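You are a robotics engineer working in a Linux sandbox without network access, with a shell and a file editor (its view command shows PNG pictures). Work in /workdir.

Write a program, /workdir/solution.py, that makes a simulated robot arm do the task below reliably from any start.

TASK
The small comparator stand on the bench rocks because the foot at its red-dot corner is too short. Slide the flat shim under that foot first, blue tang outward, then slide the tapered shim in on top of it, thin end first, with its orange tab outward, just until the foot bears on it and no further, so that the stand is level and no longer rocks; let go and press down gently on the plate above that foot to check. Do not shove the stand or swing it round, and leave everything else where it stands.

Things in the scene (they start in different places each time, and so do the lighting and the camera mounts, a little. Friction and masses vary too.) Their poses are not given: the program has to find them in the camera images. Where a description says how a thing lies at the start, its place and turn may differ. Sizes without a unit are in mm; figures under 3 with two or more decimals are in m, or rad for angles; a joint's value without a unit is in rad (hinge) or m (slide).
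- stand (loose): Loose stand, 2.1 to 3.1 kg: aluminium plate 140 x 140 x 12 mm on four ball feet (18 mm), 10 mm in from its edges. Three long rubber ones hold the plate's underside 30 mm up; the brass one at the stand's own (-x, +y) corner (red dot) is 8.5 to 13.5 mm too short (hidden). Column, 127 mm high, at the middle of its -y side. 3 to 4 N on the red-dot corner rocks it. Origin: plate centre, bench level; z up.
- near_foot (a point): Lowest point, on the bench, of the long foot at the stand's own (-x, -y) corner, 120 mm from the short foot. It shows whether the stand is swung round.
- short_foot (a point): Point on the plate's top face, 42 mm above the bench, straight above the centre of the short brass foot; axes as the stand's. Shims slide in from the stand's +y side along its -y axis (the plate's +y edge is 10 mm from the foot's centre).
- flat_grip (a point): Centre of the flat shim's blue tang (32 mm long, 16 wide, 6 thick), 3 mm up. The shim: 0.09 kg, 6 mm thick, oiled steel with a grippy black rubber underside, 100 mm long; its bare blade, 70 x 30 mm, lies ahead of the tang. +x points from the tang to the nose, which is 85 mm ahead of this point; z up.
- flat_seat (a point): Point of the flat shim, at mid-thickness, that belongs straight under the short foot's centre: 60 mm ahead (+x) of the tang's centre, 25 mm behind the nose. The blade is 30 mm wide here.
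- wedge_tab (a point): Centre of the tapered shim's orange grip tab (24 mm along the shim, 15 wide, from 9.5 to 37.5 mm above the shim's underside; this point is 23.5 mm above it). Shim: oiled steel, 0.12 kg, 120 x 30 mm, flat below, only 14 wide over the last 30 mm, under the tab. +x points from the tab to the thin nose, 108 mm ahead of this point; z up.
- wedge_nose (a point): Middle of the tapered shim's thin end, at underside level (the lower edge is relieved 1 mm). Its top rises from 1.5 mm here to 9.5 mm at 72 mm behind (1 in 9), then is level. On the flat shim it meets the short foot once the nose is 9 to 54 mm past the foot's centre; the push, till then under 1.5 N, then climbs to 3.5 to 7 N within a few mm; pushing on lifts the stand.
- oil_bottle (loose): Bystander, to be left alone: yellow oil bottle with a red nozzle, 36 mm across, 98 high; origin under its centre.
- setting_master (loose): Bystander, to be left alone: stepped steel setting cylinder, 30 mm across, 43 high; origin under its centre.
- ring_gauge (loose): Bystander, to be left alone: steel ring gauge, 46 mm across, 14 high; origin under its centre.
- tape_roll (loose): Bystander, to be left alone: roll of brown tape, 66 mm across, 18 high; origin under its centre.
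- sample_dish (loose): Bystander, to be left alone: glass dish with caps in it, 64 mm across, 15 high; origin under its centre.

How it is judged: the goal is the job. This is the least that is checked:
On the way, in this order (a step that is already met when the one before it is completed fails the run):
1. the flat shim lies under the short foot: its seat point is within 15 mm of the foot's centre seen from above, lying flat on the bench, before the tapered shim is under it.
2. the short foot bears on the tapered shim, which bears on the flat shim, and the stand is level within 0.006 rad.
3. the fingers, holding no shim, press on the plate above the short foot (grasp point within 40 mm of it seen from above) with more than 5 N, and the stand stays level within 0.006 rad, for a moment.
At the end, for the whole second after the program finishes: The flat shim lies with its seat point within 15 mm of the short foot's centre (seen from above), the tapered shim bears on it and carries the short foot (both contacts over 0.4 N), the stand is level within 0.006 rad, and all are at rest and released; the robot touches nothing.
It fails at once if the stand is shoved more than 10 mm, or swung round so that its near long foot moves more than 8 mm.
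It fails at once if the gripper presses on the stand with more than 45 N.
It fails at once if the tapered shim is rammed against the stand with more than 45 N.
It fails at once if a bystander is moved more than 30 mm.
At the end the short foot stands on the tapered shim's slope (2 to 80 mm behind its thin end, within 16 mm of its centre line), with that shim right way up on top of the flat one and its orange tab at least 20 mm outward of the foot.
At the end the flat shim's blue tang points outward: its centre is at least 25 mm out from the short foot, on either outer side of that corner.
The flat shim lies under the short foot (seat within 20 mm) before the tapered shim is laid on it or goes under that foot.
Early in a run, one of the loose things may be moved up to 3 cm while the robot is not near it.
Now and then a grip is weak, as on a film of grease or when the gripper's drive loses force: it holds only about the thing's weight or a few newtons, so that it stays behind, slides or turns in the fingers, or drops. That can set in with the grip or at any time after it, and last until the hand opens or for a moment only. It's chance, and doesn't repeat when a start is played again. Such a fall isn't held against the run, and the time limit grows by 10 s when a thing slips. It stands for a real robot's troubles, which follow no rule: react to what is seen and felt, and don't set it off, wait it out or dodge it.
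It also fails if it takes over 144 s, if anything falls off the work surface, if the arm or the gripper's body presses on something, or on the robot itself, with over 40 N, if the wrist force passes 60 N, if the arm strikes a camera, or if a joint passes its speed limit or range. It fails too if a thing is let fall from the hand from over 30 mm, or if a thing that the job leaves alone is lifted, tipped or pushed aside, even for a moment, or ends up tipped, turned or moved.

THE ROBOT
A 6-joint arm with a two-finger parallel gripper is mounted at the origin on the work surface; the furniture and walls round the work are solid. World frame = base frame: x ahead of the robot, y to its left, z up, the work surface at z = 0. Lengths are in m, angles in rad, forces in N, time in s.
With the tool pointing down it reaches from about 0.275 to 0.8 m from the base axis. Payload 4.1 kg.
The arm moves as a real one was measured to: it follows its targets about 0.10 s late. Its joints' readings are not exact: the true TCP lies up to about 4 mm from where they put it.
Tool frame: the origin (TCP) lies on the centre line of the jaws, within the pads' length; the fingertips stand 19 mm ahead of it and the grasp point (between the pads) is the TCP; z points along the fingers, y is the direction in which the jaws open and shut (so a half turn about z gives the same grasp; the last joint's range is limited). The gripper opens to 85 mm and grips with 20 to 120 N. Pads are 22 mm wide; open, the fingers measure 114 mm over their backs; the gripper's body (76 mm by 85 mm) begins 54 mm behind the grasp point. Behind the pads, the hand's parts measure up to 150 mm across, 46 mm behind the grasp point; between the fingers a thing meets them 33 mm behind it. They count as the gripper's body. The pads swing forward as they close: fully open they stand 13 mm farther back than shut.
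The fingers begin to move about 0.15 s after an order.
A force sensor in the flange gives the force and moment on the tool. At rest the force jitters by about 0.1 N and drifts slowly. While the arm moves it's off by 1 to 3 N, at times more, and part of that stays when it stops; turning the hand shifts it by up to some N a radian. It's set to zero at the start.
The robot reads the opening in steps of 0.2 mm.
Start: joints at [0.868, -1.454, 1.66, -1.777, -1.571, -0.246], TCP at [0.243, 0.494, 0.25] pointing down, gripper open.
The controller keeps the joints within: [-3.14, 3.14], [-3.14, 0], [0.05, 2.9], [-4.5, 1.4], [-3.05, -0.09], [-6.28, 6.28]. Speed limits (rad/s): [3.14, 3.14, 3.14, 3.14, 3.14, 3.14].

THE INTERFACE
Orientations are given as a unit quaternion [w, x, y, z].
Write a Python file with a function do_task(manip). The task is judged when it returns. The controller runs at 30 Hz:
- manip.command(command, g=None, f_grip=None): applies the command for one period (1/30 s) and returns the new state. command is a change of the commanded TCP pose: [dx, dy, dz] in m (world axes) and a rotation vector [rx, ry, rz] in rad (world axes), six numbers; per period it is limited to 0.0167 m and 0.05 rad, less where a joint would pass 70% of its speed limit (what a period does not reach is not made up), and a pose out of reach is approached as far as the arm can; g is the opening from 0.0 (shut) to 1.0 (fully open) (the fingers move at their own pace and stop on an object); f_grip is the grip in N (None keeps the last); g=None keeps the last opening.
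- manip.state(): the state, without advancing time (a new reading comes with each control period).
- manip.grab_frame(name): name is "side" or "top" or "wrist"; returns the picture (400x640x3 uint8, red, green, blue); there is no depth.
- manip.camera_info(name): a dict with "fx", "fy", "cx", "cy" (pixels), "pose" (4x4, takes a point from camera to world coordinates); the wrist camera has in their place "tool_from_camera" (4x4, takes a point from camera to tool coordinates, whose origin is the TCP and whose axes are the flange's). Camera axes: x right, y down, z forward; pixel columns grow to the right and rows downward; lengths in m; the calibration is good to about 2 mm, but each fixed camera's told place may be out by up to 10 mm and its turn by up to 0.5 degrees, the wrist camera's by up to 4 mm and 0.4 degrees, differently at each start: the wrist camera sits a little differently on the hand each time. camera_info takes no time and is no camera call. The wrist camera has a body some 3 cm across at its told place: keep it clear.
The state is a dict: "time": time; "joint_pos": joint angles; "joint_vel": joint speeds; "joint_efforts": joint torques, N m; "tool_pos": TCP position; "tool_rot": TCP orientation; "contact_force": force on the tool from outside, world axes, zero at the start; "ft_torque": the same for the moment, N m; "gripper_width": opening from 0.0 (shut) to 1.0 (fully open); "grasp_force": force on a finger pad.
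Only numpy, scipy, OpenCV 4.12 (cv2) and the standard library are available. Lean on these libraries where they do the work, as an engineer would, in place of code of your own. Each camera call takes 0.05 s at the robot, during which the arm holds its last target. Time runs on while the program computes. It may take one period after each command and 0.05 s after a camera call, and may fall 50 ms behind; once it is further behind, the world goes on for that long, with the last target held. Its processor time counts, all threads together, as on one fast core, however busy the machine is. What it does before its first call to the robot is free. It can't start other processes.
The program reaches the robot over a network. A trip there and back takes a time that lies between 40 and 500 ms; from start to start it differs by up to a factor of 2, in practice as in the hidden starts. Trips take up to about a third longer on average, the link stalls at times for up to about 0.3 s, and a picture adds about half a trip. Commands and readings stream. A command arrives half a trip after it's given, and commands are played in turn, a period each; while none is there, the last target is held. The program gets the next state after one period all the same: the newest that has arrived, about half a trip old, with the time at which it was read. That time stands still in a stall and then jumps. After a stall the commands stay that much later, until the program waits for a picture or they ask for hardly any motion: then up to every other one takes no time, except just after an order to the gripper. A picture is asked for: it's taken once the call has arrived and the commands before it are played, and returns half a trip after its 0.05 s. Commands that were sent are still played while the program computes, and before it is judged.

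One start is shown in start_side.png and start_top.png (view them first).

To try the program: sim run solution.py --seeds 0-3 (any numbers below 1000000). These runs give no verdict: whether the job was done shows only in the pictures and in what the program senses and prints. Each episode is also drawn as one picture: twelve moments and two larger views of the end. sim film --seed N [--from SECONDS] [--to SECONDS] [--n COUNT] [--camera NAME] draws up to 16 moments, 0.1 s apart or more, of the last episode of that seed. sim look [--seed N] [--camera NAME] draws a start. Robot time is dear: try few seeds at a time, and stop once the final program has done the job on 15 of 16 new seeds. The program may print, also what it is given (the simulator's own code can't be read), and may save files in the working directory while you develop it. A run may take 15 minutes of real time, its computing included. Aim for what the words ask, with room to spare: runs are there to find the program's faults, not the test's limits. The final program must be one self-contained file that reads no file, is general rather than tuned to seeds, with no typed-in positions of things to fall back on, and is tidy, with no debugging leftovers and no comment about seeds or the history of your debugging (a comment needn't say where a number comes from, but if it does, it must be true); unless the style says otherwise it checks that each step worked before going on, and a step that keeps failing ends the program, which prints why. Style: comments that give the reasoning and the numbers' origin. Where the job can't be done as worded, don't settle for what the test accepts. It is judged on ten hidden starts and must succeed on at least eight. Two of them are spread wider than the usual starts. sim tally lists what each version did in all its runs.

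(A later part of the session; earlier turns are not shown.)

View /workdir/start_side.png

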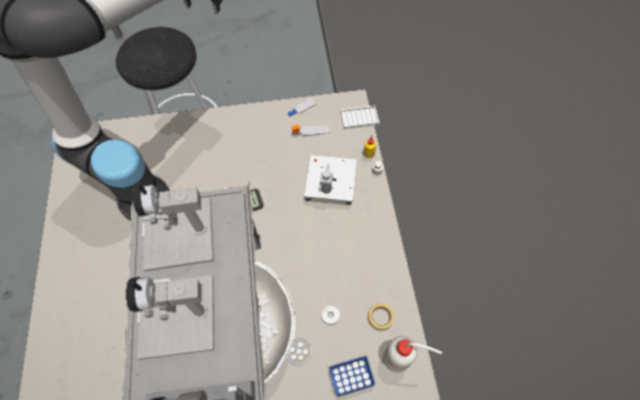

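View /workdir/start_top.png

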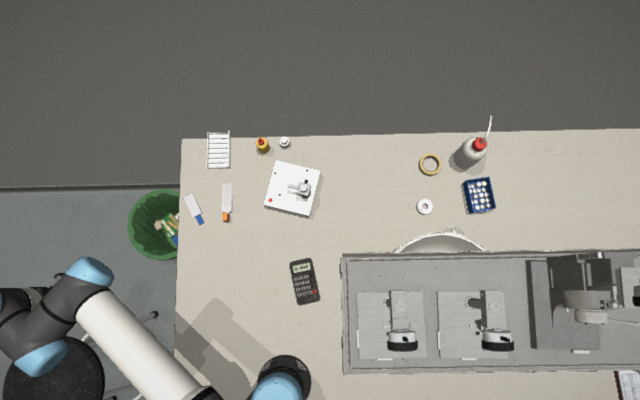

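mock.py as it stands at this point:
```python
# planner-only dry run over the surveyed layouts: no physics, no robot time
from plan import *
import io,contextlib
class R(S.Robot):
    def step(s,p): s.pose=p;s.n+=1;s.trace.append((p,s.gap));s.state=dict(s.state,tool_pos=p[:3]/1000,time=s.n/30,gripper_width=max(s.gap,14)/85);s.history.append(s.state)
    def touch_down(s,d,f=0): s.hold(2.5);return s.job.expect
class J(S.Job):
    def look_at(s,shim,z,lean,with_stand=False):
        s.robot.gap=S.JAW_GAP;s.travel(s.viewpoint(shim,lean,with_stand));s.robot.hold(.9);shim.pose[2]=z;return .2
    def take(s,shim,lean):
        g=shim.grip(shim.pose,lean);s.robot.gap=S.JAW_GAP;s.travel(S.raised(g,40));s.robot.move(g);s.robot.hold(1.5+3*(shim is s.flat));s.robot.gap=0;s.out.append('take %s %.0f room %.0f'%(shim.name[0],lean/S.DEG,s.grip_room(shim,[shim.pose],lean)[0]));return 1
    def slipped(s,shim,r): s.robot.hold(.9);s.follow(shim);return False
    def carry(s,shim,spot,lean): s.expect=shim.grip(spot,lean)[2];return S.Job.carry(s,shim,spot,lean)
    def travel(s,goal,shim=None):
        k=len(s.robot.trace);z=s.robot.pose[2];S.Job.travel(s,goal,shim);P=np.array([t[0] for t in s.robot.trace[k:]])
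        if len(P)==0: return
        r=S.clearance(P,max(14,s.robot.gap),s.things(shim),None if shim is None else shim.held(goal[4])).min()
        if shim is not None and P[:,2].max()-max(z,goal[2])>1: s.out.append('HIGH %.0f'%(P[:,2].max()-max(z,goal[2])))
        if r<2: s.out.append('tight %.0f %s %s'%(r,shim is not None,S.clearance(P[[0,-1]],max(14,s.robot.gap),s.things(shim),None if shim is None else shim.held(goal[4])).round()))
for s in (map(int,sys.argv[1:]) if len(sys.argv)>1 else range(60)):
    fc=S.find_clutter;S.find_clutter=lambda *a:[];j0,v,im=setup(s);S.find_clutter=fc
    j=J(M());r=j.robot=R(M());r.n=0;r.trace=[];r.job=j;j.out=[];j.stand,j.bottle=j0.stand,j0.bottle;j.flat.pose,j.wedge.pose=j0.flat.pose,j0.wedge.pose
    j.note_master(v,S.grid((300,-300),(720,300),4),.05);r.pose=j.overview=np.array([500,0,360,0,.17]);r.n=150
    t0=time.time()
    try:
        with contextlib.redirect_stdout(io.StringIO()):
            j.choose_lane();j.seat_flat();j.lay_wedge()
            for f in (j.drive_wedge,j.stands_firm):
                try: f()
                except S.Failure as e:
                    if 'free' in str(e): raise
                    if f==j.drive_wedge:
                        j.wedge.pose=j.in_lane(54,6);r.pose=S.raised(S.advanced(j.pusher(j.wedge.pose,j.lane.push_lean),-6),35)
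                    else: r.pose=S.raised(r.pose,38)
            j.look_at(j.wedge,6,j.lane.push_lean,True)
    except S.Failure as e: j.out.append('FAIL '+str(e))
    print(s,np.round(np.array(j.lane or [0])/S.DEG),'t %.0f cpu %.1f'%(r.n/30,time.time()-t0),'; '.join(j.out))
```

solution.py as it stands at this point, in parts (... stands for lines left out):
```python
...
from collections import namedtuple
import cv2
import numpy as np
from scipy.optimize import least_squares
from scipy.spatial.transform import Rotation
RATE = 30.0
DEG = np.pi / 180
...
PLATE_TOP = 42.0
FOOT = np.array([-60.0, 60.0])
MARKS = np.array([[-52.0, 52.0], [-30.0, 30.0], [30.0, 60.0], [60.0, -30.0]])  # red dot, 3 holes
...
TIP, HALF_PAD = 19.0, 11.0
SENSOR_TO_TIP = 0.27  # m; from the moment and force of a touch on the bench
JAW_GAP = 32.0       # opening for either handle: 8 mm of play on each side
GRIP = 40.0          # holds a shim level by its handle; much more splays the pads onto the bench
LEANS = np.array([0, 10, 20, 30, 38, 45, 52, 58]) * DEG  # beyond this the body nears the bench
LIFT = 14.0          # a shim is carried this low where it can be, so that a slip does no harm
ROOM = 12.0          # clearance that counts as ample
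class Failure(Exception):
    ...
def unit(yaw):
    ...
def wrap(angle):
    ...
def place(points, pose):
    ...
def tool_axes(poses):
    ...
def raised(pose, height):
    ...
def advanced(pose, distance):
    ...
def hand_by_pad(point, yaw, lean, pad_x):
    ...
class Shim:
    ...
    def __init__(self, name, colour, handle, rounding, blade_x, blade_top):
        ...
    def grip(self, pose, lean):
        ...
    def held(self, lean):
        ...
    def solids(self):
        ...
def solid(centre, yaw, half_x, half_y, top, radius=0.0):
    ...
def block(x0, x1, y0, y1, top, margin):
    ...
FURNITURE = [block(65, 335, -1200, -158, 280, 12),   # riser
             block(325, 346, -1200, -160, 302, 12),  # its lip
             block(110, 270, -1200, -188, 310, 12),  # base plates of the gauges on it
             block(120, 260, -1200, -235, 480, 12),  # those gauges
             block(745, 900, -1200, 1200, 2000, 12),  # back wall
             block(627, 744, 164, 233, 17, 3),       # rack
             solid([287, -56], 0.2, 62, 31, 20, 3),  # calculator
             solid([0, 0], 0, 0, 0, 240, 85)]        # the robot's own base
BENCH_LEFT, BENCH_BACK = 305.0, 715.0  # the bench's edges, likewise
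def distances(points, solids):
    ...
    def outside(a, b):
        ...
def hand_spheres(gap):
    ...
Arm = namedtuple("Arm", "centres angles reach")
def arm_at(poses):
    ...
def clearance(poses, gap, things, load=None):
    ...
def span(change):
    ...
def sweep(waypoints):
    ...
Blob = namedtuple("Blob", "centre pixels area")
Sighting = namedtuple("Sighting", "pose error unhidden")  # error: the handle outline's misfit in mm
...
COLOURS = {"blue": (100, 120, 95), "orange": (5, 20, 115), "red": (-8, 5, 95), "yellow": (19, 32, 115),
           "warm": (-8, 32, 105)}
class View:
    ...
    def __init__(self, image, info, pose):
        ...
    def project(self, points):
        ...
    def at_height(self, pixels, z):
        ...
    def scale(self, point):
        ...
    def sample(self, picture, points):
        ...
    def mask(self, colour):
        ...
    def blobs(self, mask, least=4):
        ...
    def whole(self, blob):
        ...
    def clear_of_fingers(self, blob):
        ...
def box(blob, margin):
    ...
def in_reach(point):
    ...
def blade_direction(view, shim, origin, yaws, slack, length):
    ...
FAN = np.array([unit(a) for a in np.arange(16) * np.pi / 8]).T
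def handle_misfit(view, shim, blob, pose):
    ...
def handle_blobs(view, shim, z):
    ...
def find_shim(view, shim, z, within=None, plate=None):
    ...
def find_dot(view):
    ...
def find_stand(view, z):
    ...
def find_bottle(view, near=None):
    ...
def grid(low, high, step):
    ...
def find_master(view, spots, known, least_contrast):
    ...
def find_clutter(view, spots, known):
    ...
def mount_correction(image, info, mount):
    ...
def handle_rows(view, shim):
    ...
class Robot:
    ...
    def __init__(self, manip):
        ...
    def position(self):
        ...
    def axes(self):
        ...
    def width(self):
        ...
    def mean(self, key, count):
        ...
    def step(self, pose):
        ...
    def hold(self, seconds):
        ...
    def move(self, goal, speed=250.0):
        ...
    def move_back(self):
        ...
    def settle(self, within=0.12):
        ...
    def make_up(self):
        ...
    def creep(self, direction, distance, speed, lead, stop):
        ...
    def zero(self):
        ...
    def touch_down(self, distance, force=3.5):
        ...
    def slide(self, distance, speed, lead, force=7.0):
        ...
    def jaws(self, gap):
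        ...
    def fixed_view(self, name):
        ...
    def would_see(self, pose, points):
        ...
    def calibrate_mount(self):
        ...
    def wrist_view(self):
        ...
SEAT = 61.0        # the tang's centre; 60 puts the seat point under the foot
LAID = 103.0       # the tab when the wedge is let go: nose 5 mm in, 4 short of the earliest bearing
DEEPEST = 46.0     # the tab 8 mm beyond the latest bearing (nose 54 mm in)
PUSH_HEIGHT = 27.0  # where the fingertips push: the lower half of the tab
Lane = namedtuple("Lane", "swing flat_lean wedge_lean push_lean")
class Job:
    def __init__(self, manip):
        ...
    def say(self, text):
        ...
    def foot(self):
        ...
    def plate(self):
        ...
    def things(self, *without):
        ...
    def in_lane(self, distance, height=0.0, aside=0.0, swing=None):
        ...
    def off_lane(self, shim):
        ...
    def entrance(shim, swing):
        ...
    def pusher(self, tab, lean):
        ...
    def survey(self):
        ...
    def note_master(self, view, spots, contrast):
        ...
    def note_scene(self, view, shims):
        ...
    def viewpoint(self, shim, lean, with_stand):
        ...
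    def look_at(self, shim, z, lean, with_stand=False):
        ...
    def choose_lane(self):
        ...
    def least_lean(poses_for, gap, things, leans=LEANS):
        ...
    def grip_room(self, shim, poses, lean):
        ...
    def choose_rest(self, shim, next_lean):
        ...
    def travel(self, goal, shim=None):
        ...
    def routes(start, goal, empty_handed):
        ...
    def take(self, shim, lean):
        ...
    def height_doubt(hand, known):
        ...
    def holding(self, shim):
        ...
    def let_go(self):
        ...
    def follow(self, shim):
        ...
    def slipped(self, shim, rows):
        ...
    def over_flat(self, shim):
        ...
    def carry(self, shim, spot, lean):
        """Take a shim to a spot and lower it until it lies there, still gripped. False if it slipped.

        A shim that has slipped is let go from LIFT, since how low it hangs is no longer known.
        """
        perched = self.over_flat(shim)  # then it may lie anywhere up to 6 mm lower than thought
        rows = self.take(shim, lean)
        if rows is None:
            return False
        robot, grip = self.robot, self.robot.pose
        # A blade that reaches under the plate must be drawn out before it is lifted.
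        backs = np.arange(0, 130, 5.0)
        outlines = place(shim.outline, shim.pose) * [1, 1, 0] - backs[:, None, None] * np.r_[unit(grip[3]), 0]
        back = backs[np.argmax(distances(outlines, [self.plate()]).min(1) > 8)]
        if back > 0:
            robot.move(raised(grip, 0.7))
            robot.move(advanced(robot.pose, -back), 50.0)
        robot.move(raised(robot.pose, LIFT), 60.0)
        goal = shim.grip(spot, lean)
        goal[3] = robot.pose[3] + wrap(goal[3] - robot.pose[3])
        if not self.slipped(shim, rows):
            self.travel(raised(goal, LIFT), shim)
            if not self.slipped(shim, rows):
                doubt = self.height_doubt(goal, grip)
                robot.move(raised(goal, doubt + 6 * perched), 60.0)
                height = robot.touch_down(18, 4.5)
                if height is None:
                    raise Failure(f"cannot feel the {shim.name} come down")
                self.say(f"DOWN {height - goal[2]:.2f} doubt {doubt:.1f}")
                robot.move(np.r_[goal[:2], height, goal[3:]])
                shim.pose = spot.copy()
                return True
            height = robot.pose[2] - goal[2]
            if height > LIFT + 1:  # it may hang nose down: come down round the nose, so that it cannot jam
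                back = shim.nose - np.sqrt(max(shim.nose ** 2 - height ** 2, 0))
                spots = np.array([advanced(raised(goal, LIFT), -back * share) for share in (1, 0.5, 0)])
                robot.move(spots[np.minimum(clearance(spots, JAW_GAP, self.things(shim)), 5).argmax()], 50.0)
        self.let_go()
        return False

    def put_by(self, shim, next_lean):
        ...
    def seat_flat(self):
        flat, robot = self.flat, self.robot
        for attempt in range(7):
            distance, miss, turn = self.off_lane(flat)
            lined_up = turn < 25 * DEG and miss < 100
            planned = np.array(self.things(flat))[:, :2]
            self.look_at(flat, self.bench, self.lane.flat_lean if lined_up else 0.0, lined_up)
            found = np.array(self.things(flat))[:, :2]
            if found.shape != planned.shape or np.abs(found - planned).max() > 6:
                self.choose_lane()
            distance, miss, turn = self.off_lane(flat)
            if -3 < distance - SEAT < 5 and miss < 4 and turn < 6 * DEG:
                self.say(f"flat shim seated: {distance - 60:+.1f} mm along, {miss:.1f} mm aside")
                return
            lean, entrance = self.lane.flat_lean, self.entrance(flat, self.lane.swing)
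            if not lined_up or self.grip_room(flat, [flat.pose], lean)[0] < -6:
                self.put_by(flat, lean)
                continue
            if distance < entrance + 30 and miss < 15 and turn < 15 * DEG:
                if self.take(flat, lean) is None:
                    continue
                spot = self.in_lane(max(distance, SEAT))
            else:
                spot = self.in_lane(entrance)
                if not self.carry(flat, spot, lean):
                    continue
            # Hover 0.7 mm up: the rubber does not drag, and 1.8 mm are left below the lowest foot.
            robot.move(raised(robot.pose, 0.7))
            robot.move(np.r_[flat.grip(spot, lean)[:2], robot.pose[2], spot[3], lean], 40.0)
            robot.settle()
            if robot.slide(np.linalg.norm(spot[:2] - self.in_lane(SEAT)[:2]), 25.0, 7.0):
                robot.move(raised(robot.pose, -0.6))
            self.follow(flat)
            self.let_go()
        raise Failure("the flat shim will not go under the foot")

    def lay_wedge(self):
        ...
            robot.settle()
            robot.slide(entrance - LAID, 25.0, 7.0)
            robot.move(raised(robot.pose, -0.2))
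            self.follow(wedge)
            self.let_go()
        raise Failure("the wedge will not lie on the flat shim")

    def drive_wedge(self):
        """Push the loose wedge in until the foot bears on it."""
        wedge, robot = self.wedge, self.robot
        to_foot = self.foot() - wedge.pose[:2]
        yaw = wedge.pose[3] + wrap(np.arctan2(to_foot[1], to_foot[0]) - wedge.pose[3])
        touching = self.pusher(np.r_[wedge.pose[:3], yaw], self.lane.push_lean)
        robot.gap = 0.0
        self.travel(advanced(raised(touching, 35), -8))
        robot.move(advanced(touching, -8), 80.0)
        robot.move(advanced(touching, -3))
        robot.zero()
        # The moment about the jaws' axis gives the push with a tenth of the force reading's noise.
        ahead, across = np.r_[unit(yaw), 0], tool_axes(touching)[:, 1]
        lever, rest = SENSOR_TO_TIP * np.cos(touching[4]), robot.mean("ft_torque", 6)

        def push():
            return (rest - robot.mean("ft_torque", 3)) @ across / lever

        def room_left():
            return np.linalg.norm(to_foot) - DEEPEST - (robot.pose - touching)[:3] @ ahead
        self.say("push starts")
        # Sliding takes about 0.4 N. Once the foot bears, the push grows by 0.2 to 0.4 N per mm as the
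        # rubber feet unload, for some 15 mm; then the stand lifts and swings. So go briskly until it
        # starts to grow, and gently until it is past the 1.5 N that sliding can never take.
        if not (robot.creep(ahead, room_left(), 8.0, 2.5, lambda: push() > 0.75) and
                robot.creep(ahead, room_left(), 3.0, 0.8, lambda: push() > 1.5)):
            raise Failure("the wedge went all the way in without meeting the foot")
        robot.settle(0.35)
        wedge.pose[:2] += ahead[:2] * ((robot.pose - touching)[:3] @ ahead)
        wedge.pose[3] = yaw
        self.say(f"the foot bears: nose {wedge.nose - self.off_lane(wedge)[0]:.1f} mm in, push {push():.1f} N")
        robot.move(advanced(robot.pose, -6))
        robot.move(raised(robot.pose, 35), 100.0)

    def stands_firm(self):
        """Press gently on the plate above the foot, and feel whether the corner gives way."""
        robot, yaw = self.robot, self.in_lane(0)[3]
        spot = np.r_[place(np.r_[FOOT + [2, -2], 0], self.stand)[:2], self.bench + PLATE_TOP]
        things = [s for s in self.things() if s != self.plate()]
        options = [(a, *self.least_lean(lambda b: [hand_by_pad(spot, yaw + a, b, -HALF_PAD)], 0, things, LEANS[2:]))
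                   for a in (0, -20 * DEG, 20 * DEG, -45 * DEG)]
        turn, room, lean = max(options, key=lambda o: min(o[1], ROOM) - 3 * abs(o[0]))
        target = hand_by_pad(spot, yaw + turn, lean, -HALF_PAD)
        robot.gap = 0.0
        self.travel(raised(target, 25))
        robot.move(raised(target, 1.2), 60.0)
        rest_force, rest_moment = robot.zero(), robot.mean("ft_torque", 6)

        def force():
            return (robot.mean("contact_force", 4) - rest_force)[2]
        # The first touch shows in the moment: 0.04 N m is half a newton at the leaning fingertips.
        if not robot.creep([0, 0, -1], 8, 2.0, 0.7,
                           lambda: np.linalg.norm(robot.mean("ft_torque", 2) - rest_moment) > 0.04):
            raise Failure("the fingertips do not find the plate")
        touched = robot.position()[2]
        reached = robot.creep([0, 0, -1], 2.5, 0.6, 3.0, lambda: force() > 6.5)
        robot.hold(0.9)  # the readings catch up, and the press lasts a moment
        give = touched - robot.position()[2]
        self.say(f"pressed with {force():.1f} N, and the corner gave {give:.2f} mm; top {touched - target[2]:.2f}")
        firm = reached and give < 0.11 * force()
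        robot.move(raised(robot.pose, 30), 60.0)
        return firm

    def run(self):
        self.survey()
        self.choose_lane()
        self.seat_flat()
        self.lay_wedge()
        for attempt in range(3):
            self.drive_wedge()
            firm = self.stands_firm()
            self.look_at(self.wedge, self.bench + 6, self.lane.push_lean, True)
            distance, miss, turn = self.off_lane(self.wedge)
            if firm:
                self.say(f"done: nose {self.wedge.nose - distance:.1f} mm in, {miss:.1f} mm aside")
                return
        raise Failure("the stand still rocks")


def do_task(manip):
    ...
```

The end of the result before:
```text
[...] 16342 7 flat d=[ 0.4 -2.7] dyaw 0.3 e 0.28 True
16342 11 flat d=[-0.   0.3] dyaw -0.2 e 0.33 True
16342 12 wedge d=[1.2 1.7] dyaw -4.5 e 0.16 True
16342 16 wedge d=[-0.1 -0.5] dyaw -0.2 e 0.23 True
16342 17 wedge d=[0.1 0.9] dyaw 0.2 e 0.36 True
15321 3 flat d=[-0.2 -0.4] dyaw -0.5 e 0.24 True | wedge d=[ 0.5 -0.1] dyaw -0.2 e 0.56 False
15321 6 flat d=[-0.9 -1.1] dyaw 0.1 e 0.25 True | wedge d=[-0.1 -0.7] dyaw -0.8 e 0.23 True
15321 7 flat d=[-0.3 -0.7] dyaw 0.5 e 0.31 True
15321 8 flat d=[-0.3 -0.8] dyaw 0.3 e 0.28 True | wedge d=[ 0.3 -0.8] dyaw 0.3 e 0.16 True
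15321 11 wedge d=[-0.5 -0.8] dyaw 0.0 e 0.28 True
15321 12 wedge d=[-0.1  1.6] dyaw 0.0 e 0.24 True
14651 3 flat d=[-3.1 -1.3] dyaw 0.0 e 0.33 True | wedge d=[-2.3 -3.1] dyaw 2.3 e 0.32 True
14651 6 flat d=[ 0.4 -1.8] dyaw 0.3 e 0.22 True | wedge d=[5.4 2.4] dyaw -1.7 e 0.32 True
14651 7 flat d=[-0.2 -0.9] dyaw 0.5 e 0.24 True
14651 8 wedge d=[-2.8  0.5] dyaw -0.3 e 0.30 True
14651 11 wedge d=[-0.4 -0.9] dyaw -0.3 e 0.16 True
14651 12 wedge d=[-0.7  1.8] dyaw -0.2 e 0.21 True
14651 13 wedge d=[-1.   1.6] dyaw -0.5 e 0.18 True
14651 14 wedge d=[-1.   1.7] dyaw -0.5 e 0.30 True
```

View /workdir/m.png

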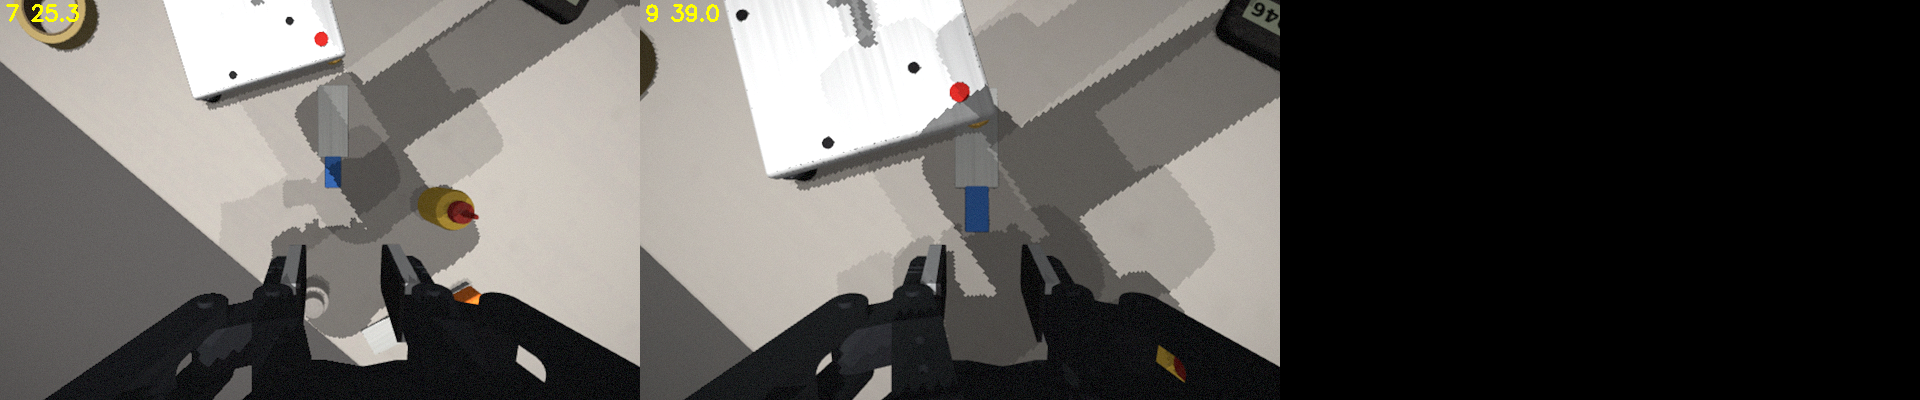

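```bash
cd /workdir; python3 - <<'E'
import pickle,numpy as np
np.set_printoptions(precision=2,suppress=True,linewidth=200)
info,fr,log,marks,mount=pickle.load(open('/workdir/d/r_14651.pkl','rb'))
S=[i for i,t in marks if 'push starts' in t];E=[i for i,t in marks if 'bears' in t]
P=np.array([l[3]['tool_pos'] for l in log])*1000;T=np.array([l[3]['ft_torque'] for l in log])
u=P[E[0]-1]-P[S[0]];u/=np.linalg.norm(u)
for a,b in zip(S,E):
    k=np.arange(max(a,b-50),b,3);print(np.c_[(P[k]-P[S[0]])@u,np.linalg.norm(T[k]-T[a-6:a].mean(0),axis=1)/.27/np.cos(.66)].T)
s=open('/workdir/solution.py').read()
s=s.replace("        goal[3] = robot.pose[3] + wrap(goal[3] - robot.pose[3])\n","")
open('/workdir/solution.py','w').write(s)
E
./mkdev.sh; cp dev.py exp.py; cat >> exp.py <<'E'
def run(self):
    self.survey(); self.choose_lane(); self.seat_flat(); self.lay_wedge()
    w,robot=self.wedge,self.robot
    print('firm?',self.stands_firm())
    for nose in (39.5,42.5,45.0):
        t=self.pusher(w.pose,self.lane.push_lean); d=nose-(108-self.off_lane(w)[0])
        self.travel(advanced(raised(t,35),-8)); robot.move(advanced(t,-8)); robot.move(advanced(t,d),20.); robot.move(advanced(t,d-6)); robot.move(raised(robot.pose,35))
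        w.pose[:2]+=d*unit(t[3]); print(nose,'firm?',self.stands_firm())
    self.drive_wedge(); print('firm?',self.stands_firm())
Job.run=run
E
sim run exp.py --seeds 27 | grep -v -e ROWS
```

```text
[[32.51 33.07 33.58 34.04 34.47 34.85 35.24 35.36 35.36 35.33 35.46 35.76 35.97 36.03 36.07 36.14 36.34]
 [ 0.69  0.82  0.89  0.99  1.11  1.25  1.28  1.27  1.31  1.28  1.33  1.48  1.53  1.5   1.52  1.54  1.62]]
[[31.79 31.79 31.81 32.2  32.84 33.8  34.23 34.29 34.58 35.16 35.81 36.56 36.66 36.85 37.29 37.99 38.66]
 [ 0.04  0.05  0.08  0.07  0.07  0.03  0.05  0.06  0.11  0.07  0.11  1.44  1.72  1.87  2.04  2.25  2.31]]
[[34.2  34.2  34.2  34.29 34.9  35.7  36.43 36.66 36.79 37.32 38.02 38.72 38.95 39.1  39.52 40.21 40.88]
 [ 0.04  0.06  0.04  0.07  0.03  0.05  0.03  0.05  0.05  0.04  0.1   0.43  2.34  2.41  2.62  2.81  2.95]]
seed 27: ran (101.87 s, 0.68 s of it while the program computed)
  peaks (forces smoothed over 0.04 s; joint_speed as a share of its limit): {'wrist_N': 30.69, 'joint_speed': 0.54}
  printed:
       4.4 s  lane swung 40 deg, leans 20, 20 and 20 deg, room 7 mm
      10.8 s  FELT 1.82 doubt 5.0 lean 0
      19.2 s  DOWN 1.98 doubt 3.4
      20.2 s  flat shim put down by the lane
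      26.6 s  FELT -1.65 doubt 4.1 lean 20
      33.4 s  DOWN -1.31 doubt 2.0
      40.1 s  flat shim seated: +0.9 mm along, 0.1 mm aside
      48.7 s  DOWN -0.24 doubt 2.0
      54.0 s  wedge laid: nose 5.3 mm in, 0.8 mm aside, fit 0.22
      60.7 s  pressed with 7.6 N, and the corner gave 1.03 mm; top -2.15
    firm? False
      71.4 s  pressed with 8.7 N, and the corner gave 0.79 mm; top -2.19
    39.5 firm? True
      80.4 s  pressed with 8.9 N, and the corner gave 0.64 mm; top -2.19
    42.5 firm? True
      88.9 s  pressed with 8.8 N, and the corner gave 0.45 mm; top -2.12
    45.0 firm? True
      91.4 s  push starts
      93.4 s  the foot bears: nose 48.7 mm in, push 1.7 N
      99.7 s  pressed with 9.1 N, and the corner gave 0.43 mm; top -1.86
    firm? True
    d/r_20774.pkl mount [-0.1 -2.1 -1.8] bench 0.2 stand [ 5.7063e+02 -1.2602e+02  2.5400e+00  1.6000e-01]
seed 27 drawn, picture: /workdir/pics/film_25_27.png
1 run
```

```bash
cd /workdir; python3 - <<'E'
s=open('/workdir/solution.py').read()
def rep(a,b):
    global s
    assert s.count(a)>=1,a
    s=s.replace(a,b)
def between(a,b,new):
    global s
    i=s.index(a);j=s.index(b,i);s=s[:i]+new+s[j:]
rep('''        rows = self.take(shim, lean)
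        if rows is None:
            return False
''','''        height = spot[2] - self.bench
        rows = self.take(shim, lean)
        if rows is None:
            return False
        spot = np.r_[spot[:2], self.bench + height, spot[3]]  # taking may have corrected the bench's height
''')
between("            found = np.array(self.things(flat))","            lean, entrance = self.lane.flat_lean",'''            distance, miss, turn = self.off_lane(flat)
            # Well within the blade's 15 mm half width and the 25 mm it reaches past its seat point.
            if -3 < distance - SEAT < 5 and miss < 4 and turn < 6 * DEG:
                self.say(f"flat shim seated: {distance - 60:+.1f} mm along, {miss:.1f} mm aside")
                return
            found = np.array(self.things(flat))[:, :2]
            if found.shape != planned.shape or np.abs(found - planned).max() > 6:
                self.choose_lane()
                distance, miss, turn = self.off_lane(flat)
''')
rep("    def drive_wedge(self):","    def drive_wedge(self, lead):")
rep("room_left(), 8.0, 2.5,","room_left(), 8.0, lead,")
rep("        for attempt in range(3):\n            self.drive_wedge()","        for lead in (2.5, 1.0, 1.0):  # a second push starts close to bearing, so it must stop shorter\n            self.drive_wedge(lead)")
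rep("give < 0.11 * force()","give < 0.1 * force()")
open('/workdir/solution.py','w').write(s)
m=open('/workdir/mock.py').read()
m=m.replace("try: f()","try: f(*([2.5] if f==j.drive_wedge else []))")
open('/workdir/mock.py','w').write(m)
a=m.index("for s in (map");b=m.index("    t0=time")
w=m[:a]+'''
for s in (map(int,sys.argv[1:]) if len(sys.argv)>1 else range(200)):
    g=np.random.default_rng(s);U=g.uniform
    j=J(M());r=j.robot=R(M());r.n=0;r.trace=[];r.job=j;j.out=[];r.pose=j.overview=np.array([500,0,360,0,.17]);r.n=150
    while 1:
        j.stand=np.array([U(470,650),U(-340,-20),0,U(-.8,.8)]);j.bottle=None;j.masters=[]
        j.flat.pose,j.wedge.pose=[np.array([U(350,620),U(20,285),0,U(-.9,.9)]) for k in 'ab']
        ok=all(S.distances(S.place(sh.outline,sh.pose),j.things(sh)+S.FURNITURE).min()>20 and S.place(sh.outline,sh.pose)[:,1].max()<305 for sh in (j.flat,j.wedge))
        b=np.array([U(665,695),U(60,120)]) if g.random()<.7 else np.array([U(530,690),U(-100,120)]);ms=np.array([U(665,700),U(-50,40)])
        if ok and S.distances(np.array([[*b,0],[*ms,0]]),j.things()).min()>42 and np.linalg.norm(b-ms)>45: break
    j.bottle=b;j.masters=[ms];j.out.append('foot %s yaw %.0f bottle %s'%(j.foot().round(),j.stand[3]/S.DEG,b.round()))
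'''+m[b:]
open('/workdir/mock2.py','w').write(w)
E
python3 mock2.py > w.txt; grep -c FAIL w.txt; grep -c HIGH w.txt; grep -e 'tight -[0-9][0-9]' -e FAIL -e 'take w.*take w' -e 'room -' -e 'cpu [1-9]' -e 'take f.*take f.*take f' w.txt | cut -c1-260
```

```text
5
52
0 [-32.  58.  45.  58.] t 77 cpu 0.2 foot [ 518. -267.] yaw 33 bottle [683.  83.]; take f 38 room 14; take f 58 room 58; take w 10 room 15; take w 45 room 49
1 [-8. 58. 52. 58.] t 82 cpu 0.3 foot [ 494. -236.] yaw 31 bottle [561.  77.]; take f 45 room 44; HIGH 100; take f 58 room 28; take w 20 room 78; take w 52 room 19
2 [-16.  45.  38.  45.] t 82 cpu 0.3 foot [ 436. -221.] yaw 29 bottle [682.  69.]; take f 20 room 26; HIGH 60; take f 45 room 10; take w 10 room 34; take w 38 room 13
4 [ 0. 58. 45. 58.] t 76 cpu 0.2 foot [ 555. -174.] yaw 44 bottle [692.  89.]; take f 38 room 15; take f 58 room 14; take w 10 room 40; take w 45 room 48
15 [-24.  58.  45.  52.] t 83 cpu 0.2 foot [ 479. -232.] yaw 45 bottle [693. 117.]; take f 30 room 78; take f 58 room 12; take w 0 room 15; take w 45 room 20
18 [-8. 30. 30. 30.] t 77 cpu 0.3 foot [ 428. -176.] yaw 19 bottle [584. -23.]; take f 10 room 64; take f 30 room 15; HIGH 30; take w 0 room 13; take w 30 room 33
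22 [0.] t 5 cpu 0.1 foot [ 517. -297.] yaw 43 bottle [689.  69.]; FAIL no lane to the short foot is free
24 [ 0. 30. 20. 30.] t 75 cpu 0.2 foot [ 463. -158.] yaw 7 bottle [644. -10.]; take f 20 room 78; take f 30 room 52; take w 10 room 13; take w 20 room 78
27 [0.] t 5 cpu 0.1 foot [ 546. -324.] yaw 36 bottle [678.  63.]; FAIL no lane to the short foot is free
31 [-8. 58. 52. 58.] t 81 cpu 0.2 foot [ 558. -277.] yaw 16 bottle [683. 119.]; take f 45 room 39; take f 58 room 49; take w 10 room 26; take w 52 room 49
43 [-8. 58. 45. 58.] t 82 cpu 0.3 foot [ 509. -265.] yaw 7 bottle [683.  69.]; take f 20 room 17; HIGH 30; take f 58 room 23; take w 20 room 46; take w 45 room 52
61 [ 0. 52. 45. 52.] t 78 cpu 0.2 foot [ 422. -237.] yaw -8 bottle [673. 116.]; take f 38 room 44; take f 52 room 41; take w 10 room 78; take w 45 room 34
68 [-8. 58. 45. 52.] t 77 cpu 0.3 foot [ 474. -272.] yaw -7 bottle [681.  65.]; take f 38 room 49; HIGH 30; take f 58 room 27; take w 10 room 35; take w 45 room 32
70 [-8. 45. 38. 38.] t 73 cpu 0.2 foot [ 435. -204.] yaw 20 bottle [672. 109.]; take f 30 room 17; take f 45 room 15; take w 0 room 69; take w 38 room 28
72 [-8. 38. 30. 38.] t 78 cpu 0.4 foot [ 488. -214.] yaw -6 bottle [551.  53.]; take f 30 room 38; HIGH 30; take f 38 room 25; take w 10 room 18; HIGH 30; take w 30 room 29
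75 [-24.  52.  45.  52.] t 80 cpu 0.3 foot [ 550. -251.] yaw 33 bottle [678.  75.]; take f 38 room 35; HIGH 60; take f 52 room 51; take w 10 room 49; take w 45 room 61
89 [ 0. 45. 30. 38.] t 71 cpu 0.2 foot [ 558. -170.] yaw 26 bottle [688.  80.]; take f 20 room 77; take f 45 room 15; take w 0 room 22; take w 30 room 78
90 [-8. 58. 45. 58.] t 81 cpu 0.2 foot [ 512. -231.] yaw 30 bottle [596.  91.]; take f 20 room 78; take f 58 room 26; take w 10 room 74; take w 45 room 32
91 [-16.  58.  45.  58.] t 82 cpu 0.2 foot [ 488. -247.] yaw 27 bottle [674.  83.]; take f 45 room 72; take f 58 room 43; take w 10 room 33; take w 45 room 53
94 [ 0. 38. 30. 30.] t 75 cpu 0.2 foot [ 494. -171.] yaw 1 bottle [681.  90.]; take f 20 room 22; take f 38 room 34; take w 0 room 45; take w 30 room 65
103 [ 0. 38. 30. 38.] t 79 cpu 0.3 foot [ 493. -226.] yaw -23 bottle [671.  84.]; take f 20 room 73; HIGH 30; take f 38 room 41; take w 0 room 16; take w 30 room 29
109 [0.] t 5 cpu 0.1 foot [ 387. -234.] yaw 38 bottle [681. 106.]; FAIL no lane to the short foot is free
130 [56. 52. 38. 52.] t 83 cpu 0.3 foot [ 584. -125.] yaw -2 bottle [591. -63.]; take f 20 room 29; HIGH 30; take f 52 room 25; take w 10 room 43; take w 38 room 14
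139 [0.] t 5 cpu 0.1 foot [ 439. -322.] yaw 45 bottle [672. 110.]; FAIL no lane to the short foot is free
157 [-32.  58.  52.  58.] t 86 cpu 0.4 foot [ 487. -297.] yaw 16 bottle [690. 108.]; take f 10 room 10; HIGH 60; take f 58 room 10; take w 10 room 78; take w 52 room 21
169 [-24.  58.  52.  58.] t 78 cpu 0.3 foot [ 492. -280.] yaw 17 bottle [691.  93.]; take f 45 room 38; take f 58 room 44; take w 20 room 40; take w 52 room 33
170 [ 0. 52. 45. 52.] t 83 cpu 0.2 foot [ 499. -260.] yaw -7 bottle [682.  72.]; take f 10 room 23; take f 52 room 25; take w 10 room 72; take w 45 room 39
188 [0.] t 5 cpu 0.1 foot [ 530. -306.] yaw 43 bottle [674.  90.]; FAIL no lane to the short foot is free
189 [ 0. 45. 38. 45.] t 76 cpu 0.2 foot [ 502. -231.] yaw -4 bottle [692.  89.]; take f 20 room 58; take f 45 room 17; take w 10 room 36; take w 38 room 54
190 [-32.  45.  30.  45.] t 72 cpu 0.2 foot [ 398. -219.] yaw 37 bottle [622. 100.]; take f 0 room 57; take f 45 room 32; take w 30 room 63; tight -10 False [ 18. -10.]; tight -9 False [-9. 31.]
192 [-32.  58.  52.  58.] t 86 cpu 0.2 foot [ 458. -280.] yaw 16 bottle [688. 119.]; tight -0 False [42. -0.]; take f 10 room -2; tight -2 True [-2. -2.]; tight -1 False [-1. 18.]; take f 58 room 11; take w 10 room 66; take w 52 room 20
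198 [-32.  58.  52.  58.] t 85 cpu 0.3 foot [ 512. -290.] yaw 24 bottle [681.  92.]; take f 45 room 53; HIGH 30; take f 58 room 39; take w 0 room 35; take w 52 room 20
```

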